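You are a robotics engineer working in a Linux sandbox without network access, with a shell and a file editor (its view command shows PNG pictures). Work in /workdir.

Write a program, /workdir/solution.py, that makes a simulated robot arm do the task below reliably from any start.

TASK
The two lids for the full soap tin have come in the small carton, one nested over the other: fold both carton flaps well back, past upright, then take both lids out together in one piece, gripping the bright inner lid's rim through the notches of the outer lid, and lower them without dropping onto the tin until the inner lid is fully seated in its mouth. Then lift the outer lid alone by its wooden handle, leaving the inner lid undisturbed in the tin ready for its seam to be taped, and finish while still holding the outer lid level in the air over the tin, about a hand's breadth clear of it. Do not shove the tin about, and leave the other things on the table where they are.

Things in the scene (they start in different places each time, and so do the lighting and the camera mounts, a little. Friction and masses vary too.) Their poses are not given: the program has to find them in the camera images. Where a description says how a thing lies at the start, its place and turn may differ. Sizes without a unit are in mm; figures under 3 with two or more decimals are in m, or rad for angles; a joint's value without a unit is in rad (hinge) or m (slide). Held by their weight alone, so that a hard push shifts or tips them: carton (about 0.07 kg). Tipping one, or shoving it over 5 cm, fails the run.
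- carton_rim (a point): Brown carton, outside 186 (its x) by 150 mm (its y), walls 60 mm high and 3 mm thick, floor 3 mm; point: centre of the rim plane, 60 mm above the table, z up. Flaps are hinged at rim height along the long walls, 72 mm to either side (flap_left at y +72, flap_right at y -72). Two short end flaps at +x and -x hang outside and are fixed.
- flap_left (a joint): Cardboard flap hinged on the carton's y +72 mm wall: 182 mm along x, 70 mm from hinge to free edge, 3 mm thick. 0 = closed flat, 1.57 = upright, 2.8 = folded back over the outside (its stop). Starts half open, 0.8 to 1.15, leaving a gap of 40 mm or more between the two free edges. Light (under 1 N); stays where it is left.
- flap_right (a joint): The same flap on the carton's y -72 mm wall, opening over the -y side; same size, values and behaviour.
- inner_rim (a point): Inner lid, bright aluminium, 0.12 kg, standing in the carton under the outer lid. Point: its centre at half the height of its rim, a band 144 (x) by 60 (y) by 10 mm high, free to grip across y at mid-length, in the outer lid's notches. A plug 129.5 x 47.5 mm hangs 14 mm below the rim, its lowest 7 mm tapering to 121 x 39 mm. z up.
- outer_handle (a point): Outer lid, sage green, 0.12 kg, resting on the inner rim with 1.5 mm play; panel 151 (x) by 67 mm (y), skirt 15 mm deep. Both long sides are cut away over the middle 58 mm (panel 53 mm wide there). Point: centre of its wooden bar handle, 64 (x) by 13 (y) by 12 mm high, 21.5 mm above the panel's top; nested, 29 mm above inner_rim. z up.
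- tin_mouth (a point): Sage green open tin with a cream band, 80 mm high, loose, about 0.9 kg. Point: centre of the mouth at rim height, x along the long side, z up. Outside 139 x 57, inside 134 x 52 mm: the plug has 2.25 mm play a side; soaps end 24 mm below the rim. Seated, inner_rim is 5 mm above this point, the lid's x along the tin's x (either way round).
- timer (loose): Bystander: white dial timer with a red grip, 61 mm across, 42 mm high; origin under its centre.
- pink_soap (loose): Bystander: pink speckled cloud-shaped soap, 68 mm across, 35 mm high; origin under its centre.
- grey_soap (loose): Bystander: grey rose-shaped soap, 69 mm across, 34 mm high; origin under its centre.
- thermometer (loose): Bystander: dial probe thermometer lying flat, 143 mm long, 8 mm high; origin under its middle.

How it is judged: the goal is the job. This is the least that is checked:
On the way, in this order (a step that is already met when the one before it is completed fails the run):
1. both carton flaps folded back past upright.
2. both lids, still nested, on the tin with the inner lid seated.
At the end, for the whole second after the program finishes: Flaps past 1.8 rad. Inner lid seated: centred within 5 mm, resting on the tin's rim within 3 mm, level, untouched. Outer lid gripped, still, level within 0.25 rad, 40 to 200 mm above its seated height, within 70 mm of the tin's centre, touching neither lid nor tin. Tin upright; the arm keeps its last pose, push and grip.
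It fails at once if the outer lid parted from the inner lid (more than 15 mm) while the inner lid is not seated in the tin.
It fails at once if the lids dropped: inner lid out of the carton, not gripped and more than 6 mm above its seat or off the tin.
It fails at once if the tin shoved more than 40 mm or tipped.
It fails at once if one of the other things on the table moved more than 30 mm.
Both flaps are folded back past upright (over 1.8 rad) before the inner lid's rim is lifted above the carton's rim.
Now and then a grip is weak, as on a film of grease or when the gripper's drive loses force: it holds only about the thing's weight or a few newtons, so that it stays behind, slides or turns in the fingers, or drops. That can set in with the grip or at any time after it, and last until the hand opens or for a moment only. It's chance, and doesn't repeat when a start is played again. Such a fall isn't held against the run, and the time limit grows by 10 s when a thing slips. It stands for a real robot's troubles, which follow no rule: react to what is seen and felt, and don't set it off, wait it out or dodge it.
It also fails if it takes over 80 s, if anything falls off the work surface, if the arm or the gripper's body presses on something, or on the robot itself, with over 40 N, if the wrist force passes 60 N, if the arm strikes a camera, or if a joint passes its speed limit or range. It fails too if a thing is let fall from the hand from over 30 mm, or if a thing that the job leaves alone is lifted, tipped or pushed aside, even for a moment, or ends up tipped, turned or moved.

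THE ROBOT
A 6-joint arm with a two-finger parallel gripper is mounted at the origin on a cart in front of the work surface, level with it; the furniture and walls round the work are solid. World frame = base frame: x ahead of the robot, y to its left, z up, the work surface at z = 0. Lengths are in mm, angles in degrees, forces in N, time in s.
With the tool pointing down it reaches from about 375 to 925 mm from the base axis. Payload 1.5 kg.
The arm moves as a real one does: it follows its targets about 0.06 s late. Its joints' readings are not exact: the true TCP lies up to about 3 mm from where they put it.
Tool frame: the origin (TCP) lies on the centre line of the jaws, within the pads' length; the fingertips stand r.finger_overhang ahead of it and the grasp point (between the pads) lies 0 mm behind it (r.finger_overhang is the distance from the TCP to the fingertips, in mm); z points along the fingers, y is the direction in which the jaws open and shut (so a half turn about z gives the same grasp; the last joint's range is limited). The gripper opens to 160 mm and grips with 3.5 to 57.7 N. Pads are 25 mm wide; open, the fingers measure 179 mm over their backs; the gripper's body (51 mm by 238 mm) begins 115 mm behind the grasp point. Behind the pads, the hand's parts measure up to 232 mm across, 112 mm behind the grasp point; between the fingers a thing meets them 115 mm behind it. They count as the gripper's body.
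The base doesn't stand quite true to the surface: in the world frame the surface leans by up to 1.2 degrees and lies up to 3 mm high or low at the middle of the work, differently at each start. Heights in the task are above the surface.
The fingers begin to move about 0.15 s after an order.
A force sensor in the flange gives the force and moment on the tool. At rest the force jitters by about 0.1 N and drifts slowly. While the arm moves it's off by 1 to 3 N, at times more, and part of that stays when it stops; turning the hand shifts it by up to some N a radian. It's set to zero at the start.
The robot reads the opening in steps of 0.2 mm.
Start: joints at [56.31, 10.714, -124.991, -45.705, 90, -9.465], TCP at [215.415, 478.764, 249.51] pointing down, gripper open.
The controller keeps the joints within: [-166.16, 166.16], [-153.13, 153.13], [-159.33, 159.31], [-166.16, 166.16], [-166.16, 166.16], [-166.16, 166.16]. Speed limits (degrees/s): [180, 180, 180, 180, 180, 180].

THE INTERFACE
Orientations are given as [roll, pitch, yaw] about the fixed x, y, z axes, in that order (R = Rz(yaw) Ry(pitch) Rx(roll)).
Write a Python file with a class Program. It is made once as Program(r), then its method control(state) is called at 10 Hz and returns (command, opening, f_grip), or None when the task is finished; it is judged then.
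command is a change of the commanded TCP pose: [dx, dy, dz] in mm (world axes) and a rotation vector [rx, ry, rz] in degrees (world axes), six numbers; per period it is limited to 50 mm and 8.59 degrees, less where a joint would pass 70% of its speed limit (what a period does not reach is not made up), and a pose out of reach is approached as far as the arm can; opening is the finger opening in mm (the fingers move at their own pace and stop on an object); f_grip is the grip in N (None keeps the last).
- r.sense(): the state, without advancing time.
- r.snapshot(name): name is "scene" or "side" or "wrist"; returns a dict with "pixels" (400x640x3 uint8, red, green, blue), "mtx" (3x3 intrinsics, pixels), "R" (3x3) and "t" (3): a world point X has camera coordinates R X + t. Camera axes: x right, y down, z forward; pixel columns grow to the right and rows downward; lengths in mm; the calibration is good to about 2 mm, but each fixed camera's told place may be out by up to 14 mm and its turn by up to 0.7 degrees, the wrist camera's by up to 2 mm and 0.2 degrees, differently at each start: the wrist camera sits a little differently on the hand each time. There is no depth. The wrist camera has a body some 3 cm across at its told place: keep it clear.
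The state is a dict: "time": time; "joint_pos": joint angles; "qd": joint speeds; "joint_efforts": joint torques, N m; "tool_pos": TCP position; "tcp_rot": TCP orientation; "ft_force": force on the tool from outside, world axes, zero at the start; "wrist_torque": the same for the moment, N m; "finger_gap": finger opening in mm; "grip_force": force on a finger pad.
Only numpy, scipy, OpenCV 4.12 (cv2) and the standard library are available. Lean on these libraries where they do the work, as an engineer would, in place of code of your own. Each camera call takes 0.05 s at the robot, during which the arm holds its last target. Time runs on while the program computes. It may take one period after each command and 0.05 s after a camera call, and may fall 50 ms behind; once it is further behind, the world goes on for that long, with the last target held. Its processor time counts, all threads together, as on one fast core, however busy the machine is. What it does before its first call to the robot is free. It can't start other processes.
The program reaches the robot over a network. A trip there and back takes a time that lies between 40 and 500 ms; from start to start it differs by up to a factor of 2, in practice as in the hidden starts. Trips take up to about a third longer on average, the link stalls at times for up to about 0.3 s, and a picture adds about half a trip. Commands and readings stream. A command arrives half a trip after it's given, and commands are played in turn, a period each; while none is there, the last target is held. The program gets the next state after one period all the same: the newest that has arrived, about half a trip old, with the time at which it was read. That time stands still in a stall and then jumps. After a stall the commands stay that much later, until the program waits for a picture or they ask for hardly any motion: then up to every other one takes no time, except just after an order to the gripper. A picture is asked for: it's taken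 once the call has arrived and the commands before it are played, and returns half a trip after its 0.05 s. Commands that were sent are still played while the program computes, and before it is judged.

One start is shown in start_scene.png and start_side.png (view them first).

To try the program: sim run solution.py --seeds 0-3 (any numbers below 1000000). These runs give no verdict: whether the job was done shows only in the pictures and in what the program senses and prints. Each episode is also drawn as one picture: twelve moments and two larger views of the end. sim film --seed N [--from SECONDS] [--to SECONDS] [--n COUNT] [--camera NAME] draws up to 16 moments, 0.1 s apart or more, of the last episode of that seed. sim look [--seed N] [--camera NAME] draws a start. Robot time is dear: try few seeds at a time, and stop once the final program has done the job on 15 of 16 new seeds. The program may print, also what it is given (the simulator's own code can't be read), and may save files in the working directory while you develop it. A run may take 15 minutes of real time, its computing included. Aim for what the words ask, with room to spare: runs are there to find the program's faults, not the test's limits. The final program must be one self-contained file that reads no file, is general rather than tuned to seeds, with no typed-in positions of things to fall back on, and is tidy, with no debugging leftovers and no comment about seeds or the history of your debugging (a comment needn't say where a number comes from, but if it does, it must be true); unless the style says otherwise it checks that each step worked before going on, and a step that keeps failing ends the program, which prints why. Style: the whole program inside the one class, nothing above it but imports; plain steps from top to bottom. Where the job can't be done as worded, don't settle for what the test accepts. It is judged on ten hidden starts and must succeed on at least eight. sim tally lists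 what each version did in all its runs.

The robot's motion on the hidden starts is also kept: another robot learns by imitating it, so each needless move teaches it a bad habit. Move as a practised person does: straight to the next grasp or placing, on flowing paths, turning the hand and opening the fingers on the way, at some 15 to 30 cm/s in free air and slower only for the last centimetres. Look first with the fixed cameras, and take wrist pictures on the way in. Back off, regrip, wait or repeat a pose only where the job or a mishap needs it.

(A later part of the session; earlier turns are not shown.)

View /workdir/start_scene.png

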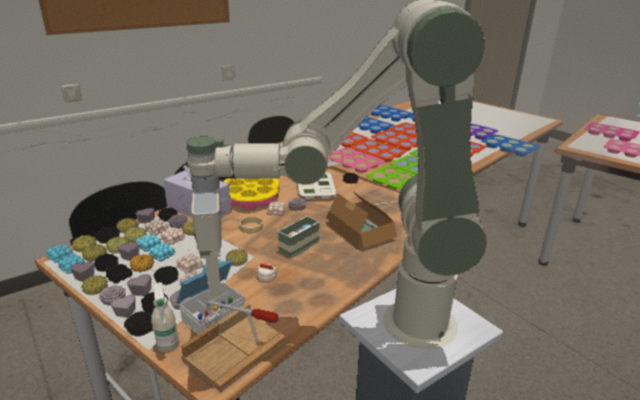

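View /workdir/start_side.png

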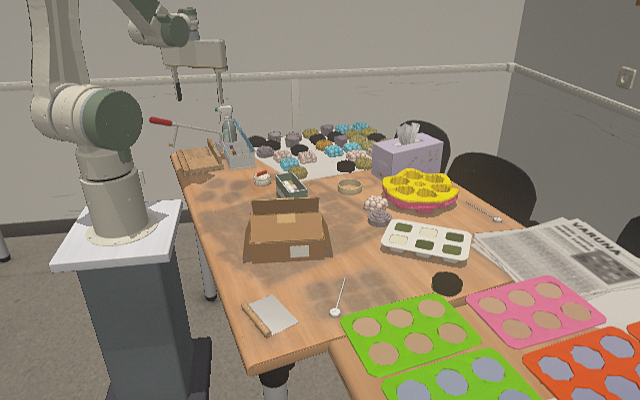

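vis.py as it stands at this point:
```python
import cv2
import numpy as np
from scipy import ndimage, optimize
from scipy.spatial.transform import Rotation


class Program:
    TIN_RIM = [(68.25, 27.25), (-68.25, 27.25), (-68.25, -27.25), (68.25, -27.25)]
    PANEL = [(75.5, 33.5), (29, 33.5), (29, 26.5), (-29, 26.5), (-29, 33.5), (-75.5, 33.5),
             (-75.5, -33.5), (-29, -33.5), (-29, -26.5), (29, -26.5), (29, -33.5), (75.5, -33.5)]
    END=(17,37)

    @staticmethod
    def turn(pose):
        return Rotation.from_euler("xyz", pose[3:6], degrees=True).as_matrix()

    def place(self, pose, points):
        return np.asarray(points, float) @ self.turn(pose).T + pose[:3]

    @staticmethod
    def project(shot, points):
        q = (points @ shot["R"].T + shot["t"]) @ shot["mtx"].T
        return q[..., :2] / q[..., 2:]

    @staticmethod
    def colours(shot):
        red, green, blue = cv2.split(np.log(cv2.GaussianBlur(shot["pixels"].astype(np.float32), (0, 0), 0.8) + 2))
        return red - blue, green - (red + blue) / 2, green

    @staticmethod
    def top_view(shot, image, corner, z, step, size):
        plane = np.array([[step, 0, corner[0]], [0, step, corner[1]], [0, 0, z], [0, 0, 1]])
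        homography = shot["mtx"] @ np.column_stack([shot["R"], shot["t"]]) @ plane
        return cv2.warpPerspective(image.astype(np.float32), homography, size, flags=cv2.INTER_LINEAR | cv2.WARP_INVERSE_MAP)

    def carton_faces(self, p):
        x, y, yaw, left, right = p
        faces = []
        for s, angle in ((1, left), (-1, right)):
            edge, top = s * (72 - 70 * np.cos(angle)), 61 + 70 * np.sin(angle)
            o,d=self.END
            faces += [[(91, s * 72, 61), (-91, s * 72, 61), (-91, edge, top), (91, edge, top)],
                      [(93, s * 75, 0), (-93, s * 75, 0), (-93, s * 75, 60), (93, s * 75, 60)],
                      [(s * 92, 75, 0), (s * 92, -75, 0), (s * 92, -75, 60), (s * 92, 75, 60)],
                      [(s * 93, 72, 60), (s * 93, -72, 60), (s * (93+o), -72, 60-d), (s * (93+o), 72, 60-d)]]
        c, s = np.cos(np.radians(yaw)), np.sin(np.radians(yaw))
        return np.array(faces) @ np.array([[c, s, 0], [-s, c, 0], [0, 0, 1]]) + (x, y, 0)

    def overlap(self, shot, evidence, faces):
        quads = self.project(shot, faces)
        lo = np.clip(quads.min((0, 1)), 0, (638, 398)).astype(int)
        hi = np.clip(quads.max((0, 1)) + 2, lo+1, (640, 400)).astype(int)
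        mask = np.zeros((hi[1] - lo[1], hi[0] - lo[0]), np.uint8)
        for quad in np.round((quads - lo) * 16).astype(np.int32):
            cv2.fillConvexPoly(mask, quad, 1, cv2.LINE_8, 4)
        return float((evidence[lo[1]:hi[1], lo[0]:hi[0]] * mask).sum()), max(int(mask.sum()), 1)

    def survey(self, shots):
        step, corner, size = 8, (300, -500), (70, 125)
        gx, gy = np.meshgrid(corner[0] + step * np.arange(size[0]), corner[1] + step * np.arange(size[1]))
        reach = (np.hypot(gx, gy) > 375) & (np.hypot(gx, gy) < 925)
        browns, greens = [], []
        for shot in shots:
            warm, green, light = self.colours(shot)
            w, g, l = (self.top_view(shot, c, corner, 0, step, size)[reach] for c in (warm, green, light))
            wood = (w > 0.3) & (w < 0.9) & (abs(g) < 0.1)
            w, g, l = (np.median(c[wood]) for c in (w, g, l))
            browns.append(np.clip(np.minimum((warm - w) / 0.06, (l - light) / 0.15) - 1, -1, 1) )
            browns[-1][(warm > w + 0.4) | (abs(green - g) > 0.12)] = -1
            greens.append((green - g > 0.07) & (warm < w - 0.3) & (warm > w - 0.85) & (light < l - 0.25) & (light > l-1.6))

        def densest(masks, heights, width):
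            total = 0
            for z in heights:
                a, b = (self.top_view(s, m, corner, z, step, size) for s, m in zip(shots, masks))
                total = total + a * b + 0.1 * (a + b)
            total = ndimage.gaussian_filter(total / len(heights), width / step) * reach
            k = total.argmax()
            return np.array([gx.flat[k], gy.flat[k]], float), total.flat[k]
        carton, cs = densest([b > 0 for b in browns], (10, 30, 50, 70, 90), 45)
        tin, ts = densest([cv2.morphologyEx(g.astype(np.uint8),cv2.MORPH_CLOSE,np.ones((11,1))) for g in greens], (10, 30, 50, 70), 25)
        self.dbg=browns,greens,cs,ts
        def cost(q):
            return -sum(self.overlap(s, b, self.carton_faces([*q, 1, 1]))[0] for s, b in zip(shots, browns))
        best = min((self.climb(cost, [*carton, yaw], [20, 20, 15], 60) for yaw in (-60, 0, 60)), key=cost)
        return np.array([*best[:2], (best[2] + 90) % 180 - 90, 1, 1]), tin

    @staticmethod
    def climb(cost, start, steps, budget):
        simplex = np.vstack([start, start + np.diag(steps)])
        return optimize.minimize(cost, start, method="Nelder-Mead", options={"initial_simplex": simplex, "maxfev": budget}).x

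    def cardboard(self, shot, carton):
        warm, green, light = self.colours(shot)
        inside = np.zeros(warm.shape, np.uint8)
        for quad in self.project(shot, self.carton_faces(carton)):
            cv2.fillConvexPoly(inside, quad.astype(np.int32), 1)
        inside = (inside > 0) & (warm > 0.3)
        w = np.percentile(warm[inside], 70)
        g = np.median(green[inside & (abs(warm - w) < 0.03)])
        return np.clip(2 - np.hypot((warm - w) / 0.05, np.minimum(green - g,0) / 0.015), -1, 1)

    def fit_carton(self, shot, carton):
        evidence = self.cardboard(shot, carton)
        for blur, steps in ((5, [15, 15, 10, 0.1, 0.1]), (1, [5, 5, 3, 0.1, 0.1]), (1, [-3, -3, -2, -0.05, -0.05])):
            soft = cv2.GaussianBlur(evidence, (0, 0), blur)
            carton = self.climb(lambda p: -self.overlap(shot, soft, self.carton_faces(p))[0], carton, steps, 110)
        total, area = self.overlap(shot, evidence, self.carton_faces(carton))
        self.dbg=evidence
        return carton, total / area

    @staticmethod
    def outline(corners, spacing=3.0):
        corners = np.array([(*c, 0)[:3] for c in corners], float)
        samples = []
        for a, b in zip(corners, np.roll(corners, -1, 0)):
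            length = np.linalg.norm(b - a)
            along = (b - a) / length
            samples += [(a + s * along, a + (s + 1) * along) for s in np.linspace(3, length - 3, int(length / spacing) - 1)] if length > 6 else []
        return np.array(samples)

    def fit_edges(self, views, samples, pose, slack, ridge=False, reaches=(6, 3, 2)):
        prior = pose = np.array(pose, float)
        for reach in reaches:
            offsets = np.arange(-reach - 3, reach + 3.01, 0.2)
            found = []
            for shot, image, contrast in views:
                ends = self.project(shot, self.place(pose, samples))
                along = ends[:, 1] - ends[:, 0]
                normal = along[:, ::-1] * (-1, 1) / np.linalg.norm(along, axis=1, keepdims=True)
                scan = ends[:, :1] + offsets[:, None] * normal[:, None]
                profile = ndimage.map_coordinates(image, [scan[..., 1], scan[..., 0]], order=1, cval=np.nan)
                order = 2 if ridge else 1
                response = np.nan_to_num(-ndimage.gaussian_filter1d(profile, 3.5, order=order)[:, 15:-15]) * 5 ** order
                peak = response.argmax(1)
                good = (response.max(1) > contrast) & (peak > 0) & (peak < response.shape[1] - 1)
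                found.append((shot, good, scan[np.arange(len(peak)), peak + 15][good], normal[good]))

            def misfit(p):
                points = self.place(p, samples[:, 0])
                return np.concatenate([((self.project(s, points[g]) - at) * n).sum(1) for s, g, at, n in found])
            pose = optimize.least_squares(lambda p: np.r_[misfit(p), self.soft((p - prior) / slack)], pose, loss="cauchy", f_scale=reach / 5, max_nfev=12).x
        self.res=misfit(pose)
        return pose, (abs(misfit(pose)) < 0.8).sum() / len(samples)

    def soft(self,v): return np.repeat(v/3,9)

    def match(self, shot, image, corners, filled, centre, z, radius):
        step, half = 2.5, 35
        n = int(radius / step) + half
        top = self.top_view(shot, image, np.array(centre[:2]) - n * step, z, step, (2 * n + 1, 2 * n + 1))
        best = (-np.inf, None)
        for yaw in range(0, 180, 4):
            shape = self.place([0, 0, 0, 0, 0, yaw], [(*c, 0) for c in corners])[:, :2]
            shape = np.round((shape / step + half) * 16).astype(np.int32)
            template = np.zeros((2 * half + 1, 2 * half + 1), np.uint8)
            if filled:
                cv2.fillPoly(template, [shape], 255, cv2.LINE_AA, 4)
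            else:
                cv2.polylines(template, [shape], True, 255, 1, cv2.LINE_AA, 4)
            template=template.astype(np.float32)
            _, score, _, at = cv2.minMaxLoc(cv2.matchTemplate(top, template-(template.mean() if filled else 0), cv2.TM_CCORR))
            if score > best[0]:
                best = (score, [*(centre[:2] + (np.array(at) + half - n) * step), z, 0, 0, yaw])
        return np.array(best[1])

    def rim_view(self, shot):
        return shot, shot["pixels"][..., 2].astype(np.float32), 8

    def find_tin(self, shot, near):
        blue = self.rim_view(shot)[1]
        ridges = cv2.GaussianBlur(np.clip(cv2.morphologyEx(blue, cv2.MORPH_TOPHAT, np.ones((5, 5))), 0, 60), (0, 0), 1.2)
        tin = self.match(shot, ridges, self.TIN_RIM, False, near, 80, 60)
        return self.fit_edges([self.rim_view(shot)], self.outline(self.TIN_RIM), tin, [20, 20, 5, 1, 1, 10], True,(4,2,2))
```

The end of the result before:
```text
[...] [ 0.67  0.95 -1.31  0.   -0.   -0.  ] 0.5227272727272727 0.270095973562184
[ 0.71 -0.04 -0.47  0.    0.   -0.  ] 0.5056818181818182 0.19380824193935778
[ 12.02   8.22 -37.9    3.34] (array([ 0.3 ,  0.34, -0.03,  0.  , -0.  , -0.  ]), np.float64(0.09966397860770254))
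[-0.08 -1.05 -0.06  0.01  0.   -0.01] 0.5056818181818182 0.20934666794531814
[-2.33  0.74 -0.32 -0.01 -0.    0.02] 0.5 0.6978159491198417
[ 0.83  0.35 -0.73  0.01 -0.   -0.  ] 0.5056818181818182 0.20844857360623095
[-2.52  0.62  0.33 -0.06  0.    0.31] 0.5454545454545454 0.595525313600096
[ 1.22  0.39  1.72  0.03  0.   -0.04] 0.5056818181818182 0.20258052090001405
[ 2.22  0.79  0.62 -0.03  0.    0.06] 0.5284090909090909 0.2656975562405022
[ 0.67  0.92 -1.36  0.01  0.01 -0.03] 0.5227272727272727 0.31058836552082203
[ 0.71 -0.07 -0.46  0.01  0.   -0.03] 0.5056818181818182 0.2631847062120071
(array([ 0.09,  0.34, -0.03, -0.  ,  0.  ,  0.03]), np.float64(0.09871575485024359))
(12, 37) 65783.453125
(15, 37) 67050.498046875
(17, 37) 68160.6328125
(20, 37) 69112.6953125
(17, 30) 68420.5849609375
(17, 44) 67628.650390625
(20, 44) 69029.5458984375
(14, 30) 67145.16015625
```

```bash
cd /workdir; cat > t2b.py <<'E'
exec(open('t2.py').read().split('sl=[2')[0])
def edges(w,z1,z0,th,g=80):
    a=[(w,g,z1),(w,g+th,z1),(w,g+th,z0),(-w,g+th,z0),(-w,g,z0),(-w,g,z1)]
    E=[(a[1],a[2]),(a[2],a[3]),(a[4],a[5]),(a[5],a[0])]
    return np.array(E+[[(x,-y,z) for x,y,z in e] for e in E],float)
obs=[]
for d in D:
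    s=dict(d['wrist'],R=Rm.T,t=-Rm.T@pm); im=s['pixels'].mean(2); o=[]
    for k,(a,b) in enumerate(edges(11.5,9,-40,3)):
        u=P.project(s,np.linspace(a,b,30)[5:-5]); t=u[-1]-u[0]; n=t[::-1]*(-1,1)/np.linalg.norm(t)*(1 if k<4 else -1)
        off=np.arange(-12,12,.1); sc=u[:,None]+off[:,None]*n
        pr=ndimage.gaussian_filter1d(ndimage.map_coordinates(im,[sc[...,1],sc[...,0]],order=1),7,order=1)
        sg=np.sign(pr.sum()); j=(pr*sg).argmax(1); j=j if k%4 else np.array([np.argmax((p*sg>0.5*min((p*sg).max(),1.0))&(p*sg>=ndimage.maximum_filter1d(p*sg,15))) if sg>0 else 0 for p in pr]) if 0 else j
        o.append((sc[np.arange(len(j)),j],sg,np.median(off[j])))
    obs.append(o); print([(int(x[1]),round(float(x[2]),1)) for x in o])
def f(v):
    r=[]
    for i,o in enumerate(obs):
        E=P.project(s,edges(*v[:4])+v[4+3*i:7+3*i])
        for k,((a,b),(pts,_,_)) in enumerate(zip(E,o)):
            n=(b-a)[::-1]*(-1,1)/np.linalg.norm(b-a); r+=list((pts-a)@n)
    return np.r_[r,v[4:]*.1]
s_=optimize.least_squares(f,np.r_[11.5,9,-40,3,np.zeros(24)],loss='cauchy',f_scale=.4)
print(s_.x[:4],s_.x[4:].reshape(-1,3),np.median(s_.fun[:-24].reshape(8,8,20),2))
E
python3 t2b.py
```

```text
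[(-1, -0.0), (-1, -2.1), (-1, -1.9), (-1, -1.0), (-1, 0.4), (-1, -7.8), (-1, 0.8), (-1, 2.0)]
[(-1, 1.8), (-1, -0.6), (-1, -0.1), (-1, 2.0), (-1, 2.7), (-1, -8.6), (-1, -2.2), (-1, -0.7)]
[(-1, 0.6), (1, -3.1), (-1, 0.8), (-1, 1.7), (-1, 0.8), (-1, -7.5), (-1, -0.2), (-1, 0.1)]
[(-1, 2.8), (-1, -1.6), (-1, -1.1), (-1, 1.4), (-1, 2.3), (-1, -8.1), (-1, -1.9), (-1, -1.0)]
[(-1, -6.1), (1, 0.6), (-1, 1.4), (-1, -0.2), (-1, 0.2), (-1, -7.6), (-1, 0.1), (-1, -1.0)]
[(-1, -7.5), (1, 4.3), (-1, 2.9), (-1, 1.3), (-1, -8.7), (-1, -7.4), (-1, 0.8), (-1, -1.2)]
[(-1, -5.6), (1, -4.2), (-1, 1.2), (-1, 3.0), (-1, 1.7), (-1, -9.4), (-1, -1.2), (-1, -0.3)]
[(-1, -4.7), (1, -0.8), (-1, 0.2), (-1, 0.9), (-1, -7.2), (-1, -9.1), (-1, 0.2), (-1, 0.8)]
[ 10.54   8.17 -42.42   4.65] [[-1.56 -1.04 -0.06]
 [-1.81  0.91 -0.11]
 [-0.7   0.39 -0.63]
 [-2.14  0.53  0.13]
 [-0.25  0.41  1.91]
 [ 0.71  0.72  0.66]
 [-0.87  0.96 -1.26]
 [-0.76 -0.05 -0.4 ]] [[-3.2   2.41  0.03 -0.11 -0.22  0.44  0.01 -0.09]
 [-0.13  7.85  0.04 -0.06 -0.15  5.03  0.1  -0.22]
 [-0.16  4.99  0.02  0.02 -0.15  2.43 -0.07 -0.01]
 [ 0.06  5.68 -0.09  0.15  0.25  3.97  0.06  0.5 ]
 [-6.13  5.27  0.05 -0.01 -0.06  4.8   0.07 -0.15]
 [-5.86 11.27 -0.07  0.15  7.95  4.06 -0.09  0.22]
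 [-6.06  5.94  0.08 -0.   -0.2   4.91 -0.   -0.16]
 [-5.79  6.15  0.03  0.06  7.42  3.33  0.07 -0.15]]
```

```bash
cd /workdir; cat > solution.py <<'E'
import itertools

import cv2
import numpy as np
from scipy import ndimage, optimize
from scipy.spatial.transform import Rotation


class Program:
    """Opens the carton, seats the nested lids on the tin and lifts the outer lid off.

    A pose is [x, y, z, roll, pitch, yaw] in mm and degrees. The hand's pose has zero roll and
    pitch when it points down, the lids' origin is the top of the outer panel, and the tin's is
    its mouth. The carton is [x, y, yaw, left flap angle, right flap angle], flaps in rad.
    """

    PERIOD = 0.1
    HOME = (215.415, 478.764, 249.51, 0, 0, 65.775)  # the arm's commanded pose at the start
    FAST, NEAR, SLOW, TURN_RATE = 270, 120, 35, 75  # mm/s, mm/s, mm/s, degrees/s
    GRIP = 20
    TRIES = 4

    TIN_RIM = [(68.25, 27.25), (-68.25, 27.25), (-68.25, -27.25), (68.25, -27.25)]
    PANEL = [(75.5, 33.5), (29, 33.5), (29, 26.5), (-29, 26.5), (-29, 33.5), (-75.5, 33.5),
             (-75.5, -33.5), (-29, -33.5), (-29, -26.5), (29, -26.5), (29, -33.5), (75.5, -33.5)]
    PANEL_ON_TABLE, PANEL_IN_CARTON, PANEL_OVER_MOUTH = 26.5, 29.5, 12.5
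    RIM_GRASP = (0, 0, -2.5, 0, 0, 0)  # fingertips 1 mm below the inner rim
    HANDLE_GRASP = (0, 0, 21.5, 0, 0, 0)
    RIM_WIDTH, HANDLE_WIDTH, CLEAR_OPENING = 60, 13, 76

    def __init__(self, r):
        self.r = r
        self.target = np.array(self.HOME, float)
        self.opening = 160
        self.state = None
        self.mount_error = np.zeros(3)
        self.steps = self.job()

    def control(self, state):
        self.state = state
        try:
            return next(self.steps, None)
        except RuntimeError as reason:
            print("Stopped:", reason)
            return None

    # ------------------------------------------------------------------ the job

    def job(self):
        # 1. Find the carton and the tin roughly with the fixed cameras.
        carton, tin = self.survey([self.picture("side"), self.picture("scene")])
        self.calibrate_wrist_camera()

        # 2. Measure both with the wrist camera on the way in.
        carton, tin = yield from self.look_closely(carton, tin)

        # 3. Fold both flaps back by spreading the fingers between them.
        lids = yield from self.open_flaps(carton)

        # 4. Take the nested lids by the inner rim and seat them on the tin.
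        for _ in range(self.TRIES):
            lids = yield from self.move_lids(lids, tin)
            if self.is_seated(lids, tin):
                break
            print("The lids are not seated: taking them again.")
        else:
            raise RuntimeError("the lids could not be seated on the tin")

        # 5. Lift the outer lid by its handle and hold it over the tin.
        for _ in range(self.TRIES):
            if (yield from self.lift_outer_lid(lids, tin)):
                print("Done: inner lid seated, outer lid held over the tin.")
                return
            print("The outer lid slipped: taking it again.")
            lids = yield from self.find_lids_again(tin)
        raise RuntimeError("the outer lid could not be held")

    def look_closely(self, carton, tin):
        for _ in range(self.TRIES):
            yield from self.move([(self.viewpoint(carton, tin), self.FAST, 0)])
            yield from self.pause(1)
            shot = self.picture("wrist")
            new_carton, carton_fit = self.fit_carton(shot, carton)
            new_tin, tin_fit = self.fit_tin(shot, tin)
            if carton_fit > 0.5 and tin_fit > 0.7:
                return new_carton, new_tin
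            carton = new_carton if carton_fit > 0.3 else carton
            tin = new_tin if tin_fit > 0.4 else tin
        raise RuntimeError("the wrist camera cannot make out the carton and the tin")

    def open_flaps(self, carton):
        yaw = self.nearest_yaw(carton[:2], carton[2])
        frame = np.array([*carton[:2], 0, 0, 0, yaw])
        gap_centre = 35 * (np.cos(carton[4]) - np.cos(carton[3])) * np.cos(np.radians(yaw - carton[2]))
        spread_height = 79 + self.r.finger_overhang  # fingertips 19 mm above the hinges
        path = [(self.shifted(frame, y=gap_centre, z=165), self.FAST, 0),
                (self.shifted(frame, y=gap_centre, z=112), self.NEAR, 0)]
        for _ in range(self.TRIES):
            yield from self.move(path + [(self.shifted(frame, z=spread_height), self.NEAR, 160)])
            yield from self.pause(7)
            yield from self.pause(3, self.CLEAR_OPENING)
            shot = self.picture("wrist")
            carton = self.fit_open_carton(shot, carton)
            if min(carton[3:]) > 2.0:
                lids = self.find_lids(shot, carton[:2], 40, [self.PANEL_IN_CARTON])
                if lids is None:
                    raise RuntimeError("the lids cannot be seen in the open carton")
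                return lids
            print("A flap is not folded back far enough: spreading again, lower down.")
            frame[:2], spread_height, path = carton[:2], spread_height - 4, []
        raise RuntimeError("the flaps do not stay folded back")

    def move_lids(self, lids, tin):
        """One try at bringing the lids to the tin. Returns where they are afterwards."""
        lids[5:] = self.nearest_yaw(lids[:2], lids[5])
        grasp = self.compose(lids, self.RIM_GRASP)
        yield from self.reach(grasp, 45, self.CLEAR_OPENING)
        if not (yield from self.grip(self.RIM_WIDTH)):
            return (yield from self.find_lids_again(tin))

        seat = self.seat_pose(tin)
        place = self.compose(seat, self.RIM_GRASP)
        height = max(grasp[2] + 40, tin[2] + 78)
        if not (yield from self.move([(self.shifted(grasp, z=12), 2 * self.SLOW),
                                      (self.at_height(grasp, height), self.FAST),
                                      (self.at_height(place, height), self.FAST),
                                      (self.shifted(place, z=32), self.NEAR)], self.RIM_WIDTH)):
            return (yield from self.find_lids_again(tin))

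        # The pads fix the lids sideways, but they may have slid or pitched between them.
        held = self.held_lid(self.RIM_GRASP)
        if held is None:
            return (yield from self.find_lids_again(tin))
        place = self.compose(seat, self.inverse(held * (1, 0, 1, 0, 1, 0)))
        if not (yield from self.set_down(place, self.RIM_WIDTH)):
            return (yield from self.find_lids_again(tin))

        yield from self.pause(3, self.CLEAR_OPENING - 6)
        lids, fit = self.fit_lid(self.picture("wrist"), seat)
        return lids if fit > 0.4 else (yield from self.find_lids_again(tin))

    def lift_outer_lid(self, lid, tin):
        lid[5:] = self.nearest_yaw(lid[:2], lid[5])
        grasp = self.compose(lid, self.HANDLE_GRASP)
        if self.target[2] < grasp[2]:
            yield from self.move([(self.shifted(grasp, z=-9), self.NEAR), (grasp, self.NEAR, 24)])
        else:
            yield from self.reach(grasp, 25, 40)
        if not (yield from self.grip(self.HANDLE_WIDTH)):
            return False

        above = self.shifted(self.compose(self.seat_pose(tin), self.HANDLE_GRASP), z=105)
        if not (yield from self.move([(self.shifted(grasp, z=16), 2 * self.SLOW), (above, 1.5 * self.NEAR)],
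                                     self.HANDLE_WIDTH)):
            return False
        held = self.held_lid(self.HANDLE_GRASP)
        return held is not None and self.holds(self.HANDLE_WIDTH)

    def find_lids_again(self, tin):
        """After a slip: lets go, rises and looks for the lids around the hand."""
        near = self.target[:2].copy()
        view = np.array([*near, max(tin[2] + 110, self.target[2]), 0, 0, self.target[5]])
        yield from self.pause(2, self.CLEAR_OPENING)
        yield from self.move([(view, self.FAST)])
        yield from self.pause(1)
        table = tin[2] - 80
        lids = self.find_lids(self.picture("wrist"), near, 200,
                              [table + self.PANEL_IN_CARTON, tin[2] + self.PANEL_OVER_MOUTH])
        if lids is None:
            raise RuntimeError("the lids slipped and cannot be found upright")
        return lids

    def seat_pose(self, tin):
        turn = self.nearest_yaw(tin[:2], tin[5]) - tin[5]
        seat = self.compose(tin, (0, 0, self.PANEL_OVER_MOUTH, 0, 0, turn))
        return seat

    def is_seated(self, lids, tin):
        offset = self.compose(self.inverse(self.seat_pose(tin)), lids)
        return np.hypot(*offset[:2]) < 9 and abs(offset[2]) < 4 and np.hypot(*offset[3:5]) < 3

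    # ------------------------------------------------------------------ motion

    def command(self, pose):
        turn = (self.rotation(pose) * self.rotation(self.target).inv()).as_rotvec(degrees=True)
        change = np.r_[pose[:3] - self.target[:3], turn]
        self.target = np.array(pose, float)
        return change.tolist(), float(self.opening), self.GRIP

    def pause(self, periods, opening=None):
        self.opening = self.opening if opening is None else opening
        for _ in range(periods):
            yield self.command(self.target)

    def move(self, legs, held_width=None):
        """Flows through legs of (pose, speed[, opening]); stops with False if the load is lost."""
        poses = np.array([self.target] + [leg[0] for leg in legs])
        poses[:, 5] = np.unwrap(poses[:, 5], period=360)
        spans = np.diff(poses, axis=0)
        durations = np.maximum(np.linalg.norm(spans[:, :3], axis=1) / [leg[1] for leg in legs],
                               np.linalg.norm(spans[:, 3:], axis=1) / self.TURN_RATE)
        times = np.r_[0, np.cumsum(durations + 1e-6)]

        # Averaging the timed polyline over a short window rounds its corners and ramps its speed.
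        window = np.array([1, 2, 2, 1]) / 6
        ticks = np.arange(1, np.ceil(times[-1] / self.PERIOD) + len(window))
        clock = (ticks[:, None] - np.arange(len(window))) * self.PERIOD
        table = np.column_stack([poses, times])
        for *pose, time in np.column_stack([np.interp(clock, times, column) @ window for column in table.T]):
            leg = legs[min(np.searchsorted(times[1:], time), len(legs) - 1)]
            self.opening = leg[2] if len(leg) > 2 else self.opening
            yield self.command(np.array(pose))
            if held_width and not self.holds(held_width):
                return False
        return True

    def reach(self, grasp, clearance, opening):
        yield from self.move([(self.shifted(grasp, z=clearance), self.FAST, opening),
                              (self.shifted(grasp, z=10), self.NEAR), (grasp, 2 * self.SLOW)])

    def holds(self, width):
        return abs(self.state["finger_gap"] - width) < 3

    def grip(self, width):
        """Closes to a little under the width, so that a thing that slips out is not caught elsewhere."""
        for _ in range(20):
            yield from self.pause(1, width - 5)
            if self.holds(width) and self.state["grip_force"] > 0.6 * self.GRIP:
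                return True
        return False

    def set_down(self, place, width):
        """Lowers the load until the wrist feels it resting."""
        free = self.state["ft_force"][2]
        if not (yield from self.move([(self.shifted(place, z=17), 2 * self.SLOW),
                                      (self.shifted(place, z=0.5), self.SLOW)], width)):
            return False
        for _ in range(25):
            if self.state["ft_force"][2] - free > 5:
                break
            yield self.command(self.shifted(self.target, z=-0.4))
        return True

    def nearest_yaw(self, position, yaw):
        """Of the equivalent half turns, the one nearest the hand's that the last joint can make."""
        azimuth = np.degrees(np.arctan2(position[1], position[0]))
        options = [y for y in yaw + 180 * np.arange(-3, 4) if abs(y - azimuth) < 150]
        return min(options, key=lambda y: abs(y - self.target[5]))

    def viewpoint(self, carton, tin):
        """The hand pose, nearest the way to the carton, from which carton and tin are both in view."""
        frame = np.array([*carton[:2], 0, 0, 0, self.nearest_yaw(carton[:2], carton[2])])
        box = self.place(frame, list(itertools.product((-110, 110), (-85, 85), (70,))))
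        ring = np.radians(np.arange(0, 360, 30))
        points = np.vstack([box, np.column_stack([tin[0] + 95 * np.cos(ring), tin[1] + 95 * np.sin(ring), 80 + 0 * ring])])
        offsets = np.array(list(itertools.product(range(-200, 201, 20), range(-100, 101, 20), range(230, 351, 30))))
        spots = self.place(frame, offsets)
        way = np.linalg.norm(spots - self.target[:3], axis=1) + np.linalg.norm(offsets - (0, 0, 165), axis=1)
        way += 0.5 * np.linalg.norm(spots - (*tin[:2], 80), axis=1) + 1e4 * (np.hypot(*spots.T[:2]) < 390)
        options = []
        for yaw in frame[5] + np.arange(-60, 61, 10):
            u, v = self.project(self.hand_camera, self.rotation([0, 0, 0, 0, 0, yaw]).inv().apply(
                (points - spots[:, None]).reshape(-1, 3))).reshape(len(spots), -1, 2).T
            lowest = np.where((u > 315) & (u < 400), 215, 295)  # above the shut fingers, or the hand's body
            hidden = np.maximum.reduce([-u, u - 640, -v, v - lowest, 0 * u]).max(0)
            cost = way + 2 * (abs(yaw - self.target[5]) + abs(yaw - frame[5])) + 20 * hidden
            options.append((cost.min(), [*spots[cost.argmin()], 0, 0, yaw]))
        return np.array(min(options)[1])

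    # ------------------------------------------------------------------ poses

    @staticmethod
    def rotation(pose):
        return Rotation.from_euler("xyz", pose[3:6], degrees=True)

    def place(self, pose, points):
        return np.asarray(points, float) @ self.rotation(pose).as_matrix().T + pose[:3]

    def compose(self, a, b):
        return np.r_[self.place(a, b[:3]), (self.rotation(a) * self.rotation(b)).as_euler("xyz", degrees=True)]

    def inverse(self, pose):
        back = self.rotation(pose).inv()
        return np.r_[-back.apply(pose[:3]), back.as_euler("xyz", degrees=True)]

    def shifted(self, pose, y=0, z=0):
        return np.r_[self.place(pose, (0, y, z)), pose[3:]]

    @staticmethod
    def at_height(pose, z):
        return np.r_[pose[:2], z, pose[3:]]

    # ------------------------------------------------------------------ cameras

    def picture(self, name):
        shot = {key: np.array(value) for key, value in self.r.snapshot(name).items()}
        self.state = self.r.sense()
        if name == "wrist":
            shot["t"] = shot["t"] + self.mount_error
        return shot

    def calibrate_wrist_camera(self):
        """Finds how the camera sits on the hand from the tip and rear edges of the open pads."""
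        shot = self.picture("wrist")
        hand = Rotation.from_euler("xyz", self.state["tcp_rot"], degrees=True).as_matrix() * (1, -1, -1)
        shot.update(R=shot["R"] @ hand, t=shot["R"] @ self.state["tool_pos"] + shot["t"])
        y = self.state["finger_gap"] / 2
        left, right = ([(11.5, s * y, -8.3), (-11.5, s * y, -8.3), (-11.5, s * y, 40)] for s in (1, -1))
        samples = np.vstack([self.edge_samples(left[::-1], 1), self.edge_samples(right, 1)])
        darkness = -shot["pixels"].mean(2)
        pads, fit = self.fit_edges(shot, darkness, 3, samples, np.zeros(6), (2, 2, 2, 0.01, 0.01, 0.01))
        if fit > 0.6 and np.abs(pads[:3]).max() < 4:
            self.mount_error = shot["R"] @ pads[:3]
        self.hand_camera = shot

    @staticmethod
    def project(shot, points):
        q = (points @ shot["R"].T + shot["t"]) @ shot["mtx"].T
        return q[..., :2] / q[..., 2:]

    @staticmethod
    def colours(shot):
        """Warmth and greenness, which shadows hardly change, and log brightness."""
        red, green, blue = cv2.split(np.log(cv2.GaussianBlur(shot["pixels"].astype(np.float32), (0, 0), 0.8) + 2))
        return red - blue, green - (red + blue) / 2, green

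    @staticmethod
    def top_view(shot, image, corner, z, step, size):
        """The image resampled onto a world grid at height z."""
        plane = np.array([[step, 0, corner[0]], [0, step, corner[1]], [0, 0, z], [0, 0, 1]])
        homography = shot["mtx"] @ np.column_stack([shot["R"], shot["t"]]) @ plane
        return cv2.warpPerspective(image.astype(np.float32), homography, size,
                                   flags=cv2.INTER_LINEAR | cv2.WARP_INVERSE_MAP)

    # ------------------------------------------------------------------ fitting silhouettes

    def carton_faces(self, carton):
        faces = []
        for s, angle in ((1, carton[3]), (-1, carton[4])):
            edge, top = s * (72 - 70 * np.cos(angle)), 61 + 70 * np.sin(angle)
            faces += [[(91, s * 72, 61), (-91, s * 72, 61), (-91, edge, top), (91, edge, top)],
                      [(93, s * 75, 0), (-93, s * 75, 0), (-93, s * 75, 60), (93, s * 75, 60)],
                      [(s * 92, 75, 0), (s * 92, -75, 0), (s * 92, -75, 60), (s * 92, 75, 60)],
                      [(s * 93, 72, 60), (s * 93, -72, 60), (s * 114, -72, 23), (s * 114, 72, 23)]]
        return self.place([*carton[:2], 0, 0, 0, carton[2]], faces)

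    def tin_faces(self, tin):
        faces = [[(*a, 0), (*b, 0), (*b, 80), (*a, 80)] for a, b in zip(self.TIN_RIM, np.roll(self.TIN_RIM, 1, 0))]
        return self.place([*tin[:2], 0, 0, 0, tin[2]], faces)

    def silhouette(self, shot, faces):
        mask = np.zeros(shot["pixels"].shape[:2], np.uint8)
        for quad in np.round(self.project(shot, faces) * 16).astype(np.int32):
            cv2.fillConvexPoly(mask, quad, 1, cv2.LINE_8, 4)
        return mask

    def covered(self, shot, evidence, faces):
        """Sum of the evidence inside the faces' silhouette."""
        mask = self.silhouette(shot, faces)
        return cv2.mean(evidence, mask)[0] * cv2.countNonZero(mask)

    @staticmethod
    def climb(score, start, steps, budget):
        simplex = np.vstack([start, start + np.diag(steps)])
        return optimize.minimize(lambda p: -score(p), start, method="Nelder-Mead",
                                 options={"initial_simplex": simplex, "maxfev": budget}).x

    def survey(self, shots):
        """Rough poses of the carton and the tin, from their colours against the table's."""
        step, corner, size = 8, (300, -500), (70, 125)
        x, y = np.meshgrid(corner[0] + step * np.arange(size[0]), corner[1] + step * np.arange(size[1]))
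        in_reach = (np.hypot(x, y) > 375) & (np.hypot(x, y) < 925)
        browns, greens = [], []
        for shot in shots:
            channels = self.colours(shot)
            table = [self.top_view(shot, c, corner, 0, step, size)[in_reach] for c in channels]
            wood = (table[0] > 0.3) & (table[0] < 0.9) & (abs(table[1]) < 0.1)
            warm, green, light = (c - np.median(t[wood]) for c, t in zip(channels, table))
            browns.append((warm > 0.05) & (warm - light > 0.2) & (light < 0) & (warm < 0.4) & (abs(green) < 0.12))
            sage = (green > 0.07) & (warm < -0.3) & (warm > -1.1) & (light < -0.25) & (light > -1.8)
            greens.append(cv2.morphologyEx(sage.astype(np.uint8), cv2.MORPH_CLOSE, np.ones((11, 1))))

        def locate(name, masks, faces, radius):
            solid = 0
            for z in (10, 30, 50, 70):
                a, b = (self.top_view(s, m, corner, z, step, size) for s, m in zip(shots, masks))
                solid = solid + (a * b + 0.1 * (a + b)) / 4
            solid = ndimage.gaussian_filter(solid, radius / step) * in_reach
            if solid.max() < 0.1:
                raise RuntimeError(f"the fixed cameras cannot find the {name}")
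            evidence = [cv2.GaussianBlur(m.astype(np.float32) - 0.4, (0, 0), 2) for m in masks]

            def score(p):
                return sum(self.covered(s, e, faces(p)) for s, e in zip(shots, evidence))
            centre = x.flat[solid.argmax()], y.flat[solid.argmax()]
            return max((self.climb(score, [*centre, yaw], (25, 25, 20), 50) for yaw in (-60, 0, 60)), key=score)

        carton = locate("carton", browns, lambda p: self.carton_faces([*p, 1, 1]), 45)
        return np.r_[carton, 1, 1], locate("tin", greens, self.tin_faces, 25)

    def cardboard(self, shot, carton):
        """Evidence from -1 to 1 that a wrist pixel has the colour found around the carton's place."""
        warm, green, _ = self.colours(shot)
        inside = (self.silhouette(shot, self.carton_faces(carton)) > 0) & (warm > 0.3)
        if inside.sum() < 500:
            raise RuntimeError("the carton is not where it was seen")
        warmth = np.percentile(warm[inside], 70)
        greenness = np.median(green[inside & (abs(warm - warmth) < 0.03)])
        distance = np.hypot((warm - warmth) / 0.05, np.minimum(green - greenness, 0) / 0.012)
        return np.clip(2 - distance, -1, 1).astype(np.float32)

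    def fit_carton(self, shot, carton):
        evidence = self.cardboard(shot, carton)

        def half_open(p):
            return np.r_[p[:3], np.clip(p[3:], 0.8, 1.15)]
        for blur, steps in ((5, (15, 15, 15, 0.1, 0.1)), (1, (5, 5, 3, -0.1, -0.1)), (1, (-3, -3, -2, 0.05, 0.05))):
            soft = cv2.GaussianBlur(evidence, (0, 0), blur)
            carton = half_open(self.climb(lambda p: self.covered(shot, soft, self.carton_faces(half_open(p))),
                                          carton, steps, 100))
        return carton, cv2.mean(evidence, self.silhouette(shot, self.carton_faces(carton)))[0]

    def fit_open_carton(self, shot, carton):
        evidence = self.cardboard(shot, carton)

        def score(p):
            return self.covered(shot, evidence, self.carton_faces(p))
        angles = np.arange(0.8, 2.81, 0.1)
        left = max(angles, key=lambda a: score([*carton[:3], a, 2.3]))
        right = max(angles, key=lambda a: score([*carton[:3], left, a]))
        return self.climb(score, np.r_[carton[:3], left, right], (4, 4, 2, 0.1, 0.1), 80)

    # ------------------------------------------------------------------ fitting edges

    @staticmethod
    def edge_samples(corners, spacing):
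        """Pairs of points, 1 mm apart, along a polyline and away from its corners."""
        samples = []
        for a, b in zip(np.array(corners[:-1], float), np.array(corners[1:], float)):
            length = np.linalg.norm(b - a)
            along = (b - a) / length
            samples += [(a + s * along, a + (s + 1) * along) for s in np.arange(3, length - 2.9, spacing)]
        return np.array(samples)

    def outline(self, corners):
        return self.edge_samples([(*c, 0) for c in corners + corners[:1]], 3)

    def fit_edges(self, shot, image, contrast, samples, pose, slack, ridge=False, reaches=(6, 3, 2)):
        """Fits a pose to the image's steps (bright on the left of the edge) or bright ridges.

        Returns the pose and the share of the samples that lie on one.
        """
        prior = pose = np.array(pose, float)
        order = 2 if ridge else 1
        for reach in reaches:
            ends = self.project(shot, self.place(pose, samples))
            along = ends[:, 1] - ends[:, 0]
            normal = along[:, ::-1] * (-1, 1) / np.linalg.norm(along, axis=1, keepdims=True)
            scan = ends[:, :1] + np.arange(-reach - 3, reach + 3.1, 0.2)[:, None] * normal[:, None]
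            profile = ndimage.map_coordinates(image, [scan[..., 1], scan[..., 0]], order=1, cval=np.nan)
            response = np.nan_to_num(-ndimage.gaussian_filter1d(profile, 3.5, order=order))[:, 15:-15] * 5 ** order
            peak = response.argmax(1)
            good = (response.max(1) > contrast) & (peak > 0) & (peak < response.shape[1] - 1)
            found, normal, points = scan[np.arange(len(peak)), peak + 15][good], normal[good], samples[good, 0]

            def misfit(p):
                return ((self.project(shot, self.place(p, points)) - found) * normal).sum(1)

            # The prior is split into small terms so that the robust loss does not discount it.
            pose = optimize.least_squares(lambda p: np.r_[misfit(p), np.repeat((p - prior) / slack / 5, 25)],
                                          pose, loss="cauchy", f_scale=reach / 5, max_nfev=12).x
        return pose, np.sum(abs(misfit(pose)) < 0.8) / len(samples)

    def match(self, shot, image, corners, filled, centre, radius, z):
        """The level pose at height z where a flat shape, filled or outlined, best covers the image."""
        step, half = 2.5, 35
        cells = int(radius / step) + half
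        top = self.top_view(shot, image, np.array(centre[:2]) - cells * step, z, step, (2 * cells + 1,) * 2)
        options = []
        for yaw in range(0, 180, 4):
            shape = self.place([0, 0, 0, 0, 0, yaw], [(*c, 0) for c in corners])[:, :2]
            shape = np.round((shape / step + half) * 16).astype(np.int32)
            template = np.zeros((2 * half + 1,) * 2, np.uint8)
            if filled:
                cv2.fillPoly(template, [shape], 255, cv2.LINE_AA, 4)
            else:
                cv2.polylines(template, [shape], True, 255, 1, cv2.LINE_AA, 4)
            _, score, _, at = cv2.minMaxLoc(cv2.matchTemplate(top, template.astype(np.float32), cv2.TM_CCORR))
            options.append((score, [*(centre[:2] + (np.array(at) + half - cells) * step), z, 0, 0, yaw]))
        return np.array(max(options)[1])

    def fit_tin(self, shot, near):
        """The tin's bare rim is a thin bright line, clearest in the blue channel."""
        blue = shot["pixels"][..., 2].astype(np.float32)
        ridges = np.minimum(cv2.morphologyEx(blue, cv2.MORPH_TOPHAT, np.ones((5, 5))), 60)
        tin = self.match(shot, cv2.GaussianBlur(ridges, (0, 0), 1.2), self.TIN_RIM, False, near, 80, 80)
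        return self.fit_edges(shot, blue, 8, self.outline(self.TIN_RIM), tin, (20, 20, 8, 1, 1, 10), True, (4, 2, 2))

    def fit_lid(self, shot, lid, reaches=(10, 5, 3, 2)):
        red, green, blue = cv2.split(cv2.GaussianBlur(shot["pixels"].astype(np.float32), (0, 0), 0.8))
        sage = green - (red + blue) / 2
        sage[298:] = np.nan  # the hand's body
        return self.fit_edges(shot, sage, 1.2, self.outline(self.PANEL), lid, (20, 20, 20, 5, 5, 10), False, reaches)

    def find_lids(self, shot, near, radius, heights):
        warm, green, _ = self.colours(shot)
        evidence = np.where((green > 0.07) & (abs(warm) < 0.25), 1.0, -0.5)
        evidence[298:] = 0
        fits = [self.fit_lid(shot, self.match(shot, evidence, self.PANEL, True, near, radius, z)) for z in heights]
        lids, fit = max(fits, key=lambda f: f[1])
        if fit < 0.4:
            return None
        return self.compose(lids, (0, 0, 0, 0, 0, self.nearest_yaw(lids[:2], lids[5]) - lids[5]))

    def held_lid(self, grasp):
        """The outer lid's pose in the hand's frame, or None if it is not between the fingers."""
        yield_pose = self.compose(self.target, self.inverse(np.array(grasp, float)))
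        lid, fit = self.fit_lid(self.picture("wrist"), yield_pose)
        return self.compose(self.inverse(self.target), lid) if fit > 0.35 else None
E
sed -i '/lids\[5:\] = self.nearest/d; /lid\[5:\] = self.nearest/d' solution.py
cat > mk.py <<'E'
import sys
s=open('solution.py').read()
s+='''
import pickle,os,time as _t
np.set_printoptions(precision=2,suppress=True,linewidth=200)
_B=Program
class Program(_B):
    def __init__(s,r):
        super().__init__(r); s.log=[]; s.shots=[]
        for n in ('survey','viewpoint','fit_carton','fit_tin','fit_open_carton','fit_lid','held_lid','is_seated'):
            def w(f,n=n):
                def g(*a,**k):
                    o=f(*a,**k); print('%.1f'%s.state['time'],n,*([np.round(x,2) for x in o] if isinstance(o,tuple) else [o])); return o
                return g
            setattr(s,n,w(getattr(s,n)))
    def picture(s,n):
        p=super().picture(n); s.shots.append((n,p,s.state,s.target.copy())); return p
    def dump(s):
        key='%d'%(s.shots[0][1]['t'][0]*-100)
        pickle.dump((s.log,s.shots,s.mount_error),open('d/r%s.pk'%key,'wb')); print('key',key,'mount',s.mount_error)
    def control(s,st):
        try: o=super().control(st)
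        except Exception: s.dump(); raise
        s.log.append((st,s.target.copy(),s.opening))
        if o is None: s.dump()
        return o
'''
if len(sys.argv)>1: s+=open(sys.argv[1]).read()
open('dev.py','w').write(s)
E
cat > t3.py <<'E'
import pickle,glob,time,cv2,numpy as np
from solution import Program
np.set_printoptions(precision=2,suppress=True)
for f in sorted(glob.glob('d/p*')):
    d=pickle.load(open(f,'rb'))
    class R:
        def snapshot(s,n): return d[n]
        def sense(s): return d['log'][0]
    P=Program(R());t=time.process_time()
    c,tin=P.survey([P.picture('side'),P.picture('scene')]);P.calibrate_wrist_camera();v=P.viewpoint(c,tin);t1=time.process_time()
    d['wrist']=d['w1'];s=P.picture('wrist');c2,q=P.fit_carton(s,c);T,tq=P.fit_tin(s,tin);t2=time.process_time()
    print(c[:3],c2,'%.2f'%q,'|',tin,T,'%.2f'%tq,'\n   ',P.mount_error,v,np.diff([t,t1,t2]))
E
OMP_NUM_THREADS=1 python3 t3.py
```

```text
[603.16 129.08  32.95] [600.39 129.19  28.43   0.83   1.08] 0.87 | [ 473.96 -127.71 -109.11] [ 468.4  -128.2    83.51    0.17   -0.09   70.1 ] 1.00 
    [-1.08  0.48 -0.26] [464.85 158.59 350.     0.     0.    22.95] [0.25 0.2 ]
[ 452.24 -141.09   39.16] [ 462.2  -136.75   37.48    1.06    0.93] 0.91 | [588.41  89.33 -84.5 ] [593.09  97.2   86.12  -0.19   0.02  97.3 ] 1.00 
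    [ 0.89  0.82 -0.24] [460.87 -56.68 230.     0.     0.   -10.84] [0.27 0.17]
[601.81  -7.99   7.66] [596.9   -8.     8.07   0.87   0.95] 0.84 | [ 489.76 -277.09   40.18] [ 480.45 -262.23   74.89   -0.6    -0.93   35.74] 1.00 
    [ 0.33 -0.15 -1.02] [514.53  40.82 290.     0.     0.     7.66] [0.21 0.19]
[ 489.05 -238.7   -26.11] [ 481.44 -247.29  -25.73    1.09    1.  ] 0.90 | [461.07  46.64 -32.75] [451.2   -1.89  80.43   0.26  -0.39  41.12] 0.81 
    [0.54 1.13 0.2 ] [407.35 -87.29 230.     0.     0.    13.89] [0.24 0.18]
[ 503.37 -128.16   15.72] [ 508.7  -127.7    14.55    1.06    1.13] 0.81 | [510.94 147.37  -0.84] [518.72 139.72  83.49   0.77   0.14   6.97] 1.00 
    [ 0.39 -1.12  1.38] [487.12 -70.41 230.     0.     0.    15.72] [0.23 0.16]
[503.28  96.67 -17.02] [503.89  84.42 -18.17   1.13   1.09] 0.84 | [ 496.7  -148.28   47.67] [ 501.78 -155.57   78.23   -0.03   -0.56   45.73] 1.00 
    [ 0.7  -1.81 -0.07] [490.01 121.64 260.     0.     0.   -17.02] [0.21 0.16]
[ 457.19 -292.96  -18.31] [ 444.77 -307.88  -14.26    1.01    0.82] 0.88 | [575.28 125.51 -51.79] [558.06 112.87  84.4   -0.18   0.08 126.47] 1.00 
    [ 0.94  0.11 -1.58] [ 393.66 -166.61  320.      0.      0.    -18.31] [0.24 0.19]
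[406.88 135.41  -5.19] [422.23 132.01  -3.2    0.96   0.99] 0.84 | [ 432.43 -230.08  -52.73] [ 443.98 -233.97   77.23   -0.09   -0.37  124.45] 1.00 
    [-0.08 -0.1  -0.71] [399.65  55.74 260.     0.     0.    14.81] [0.22 0.18]
```

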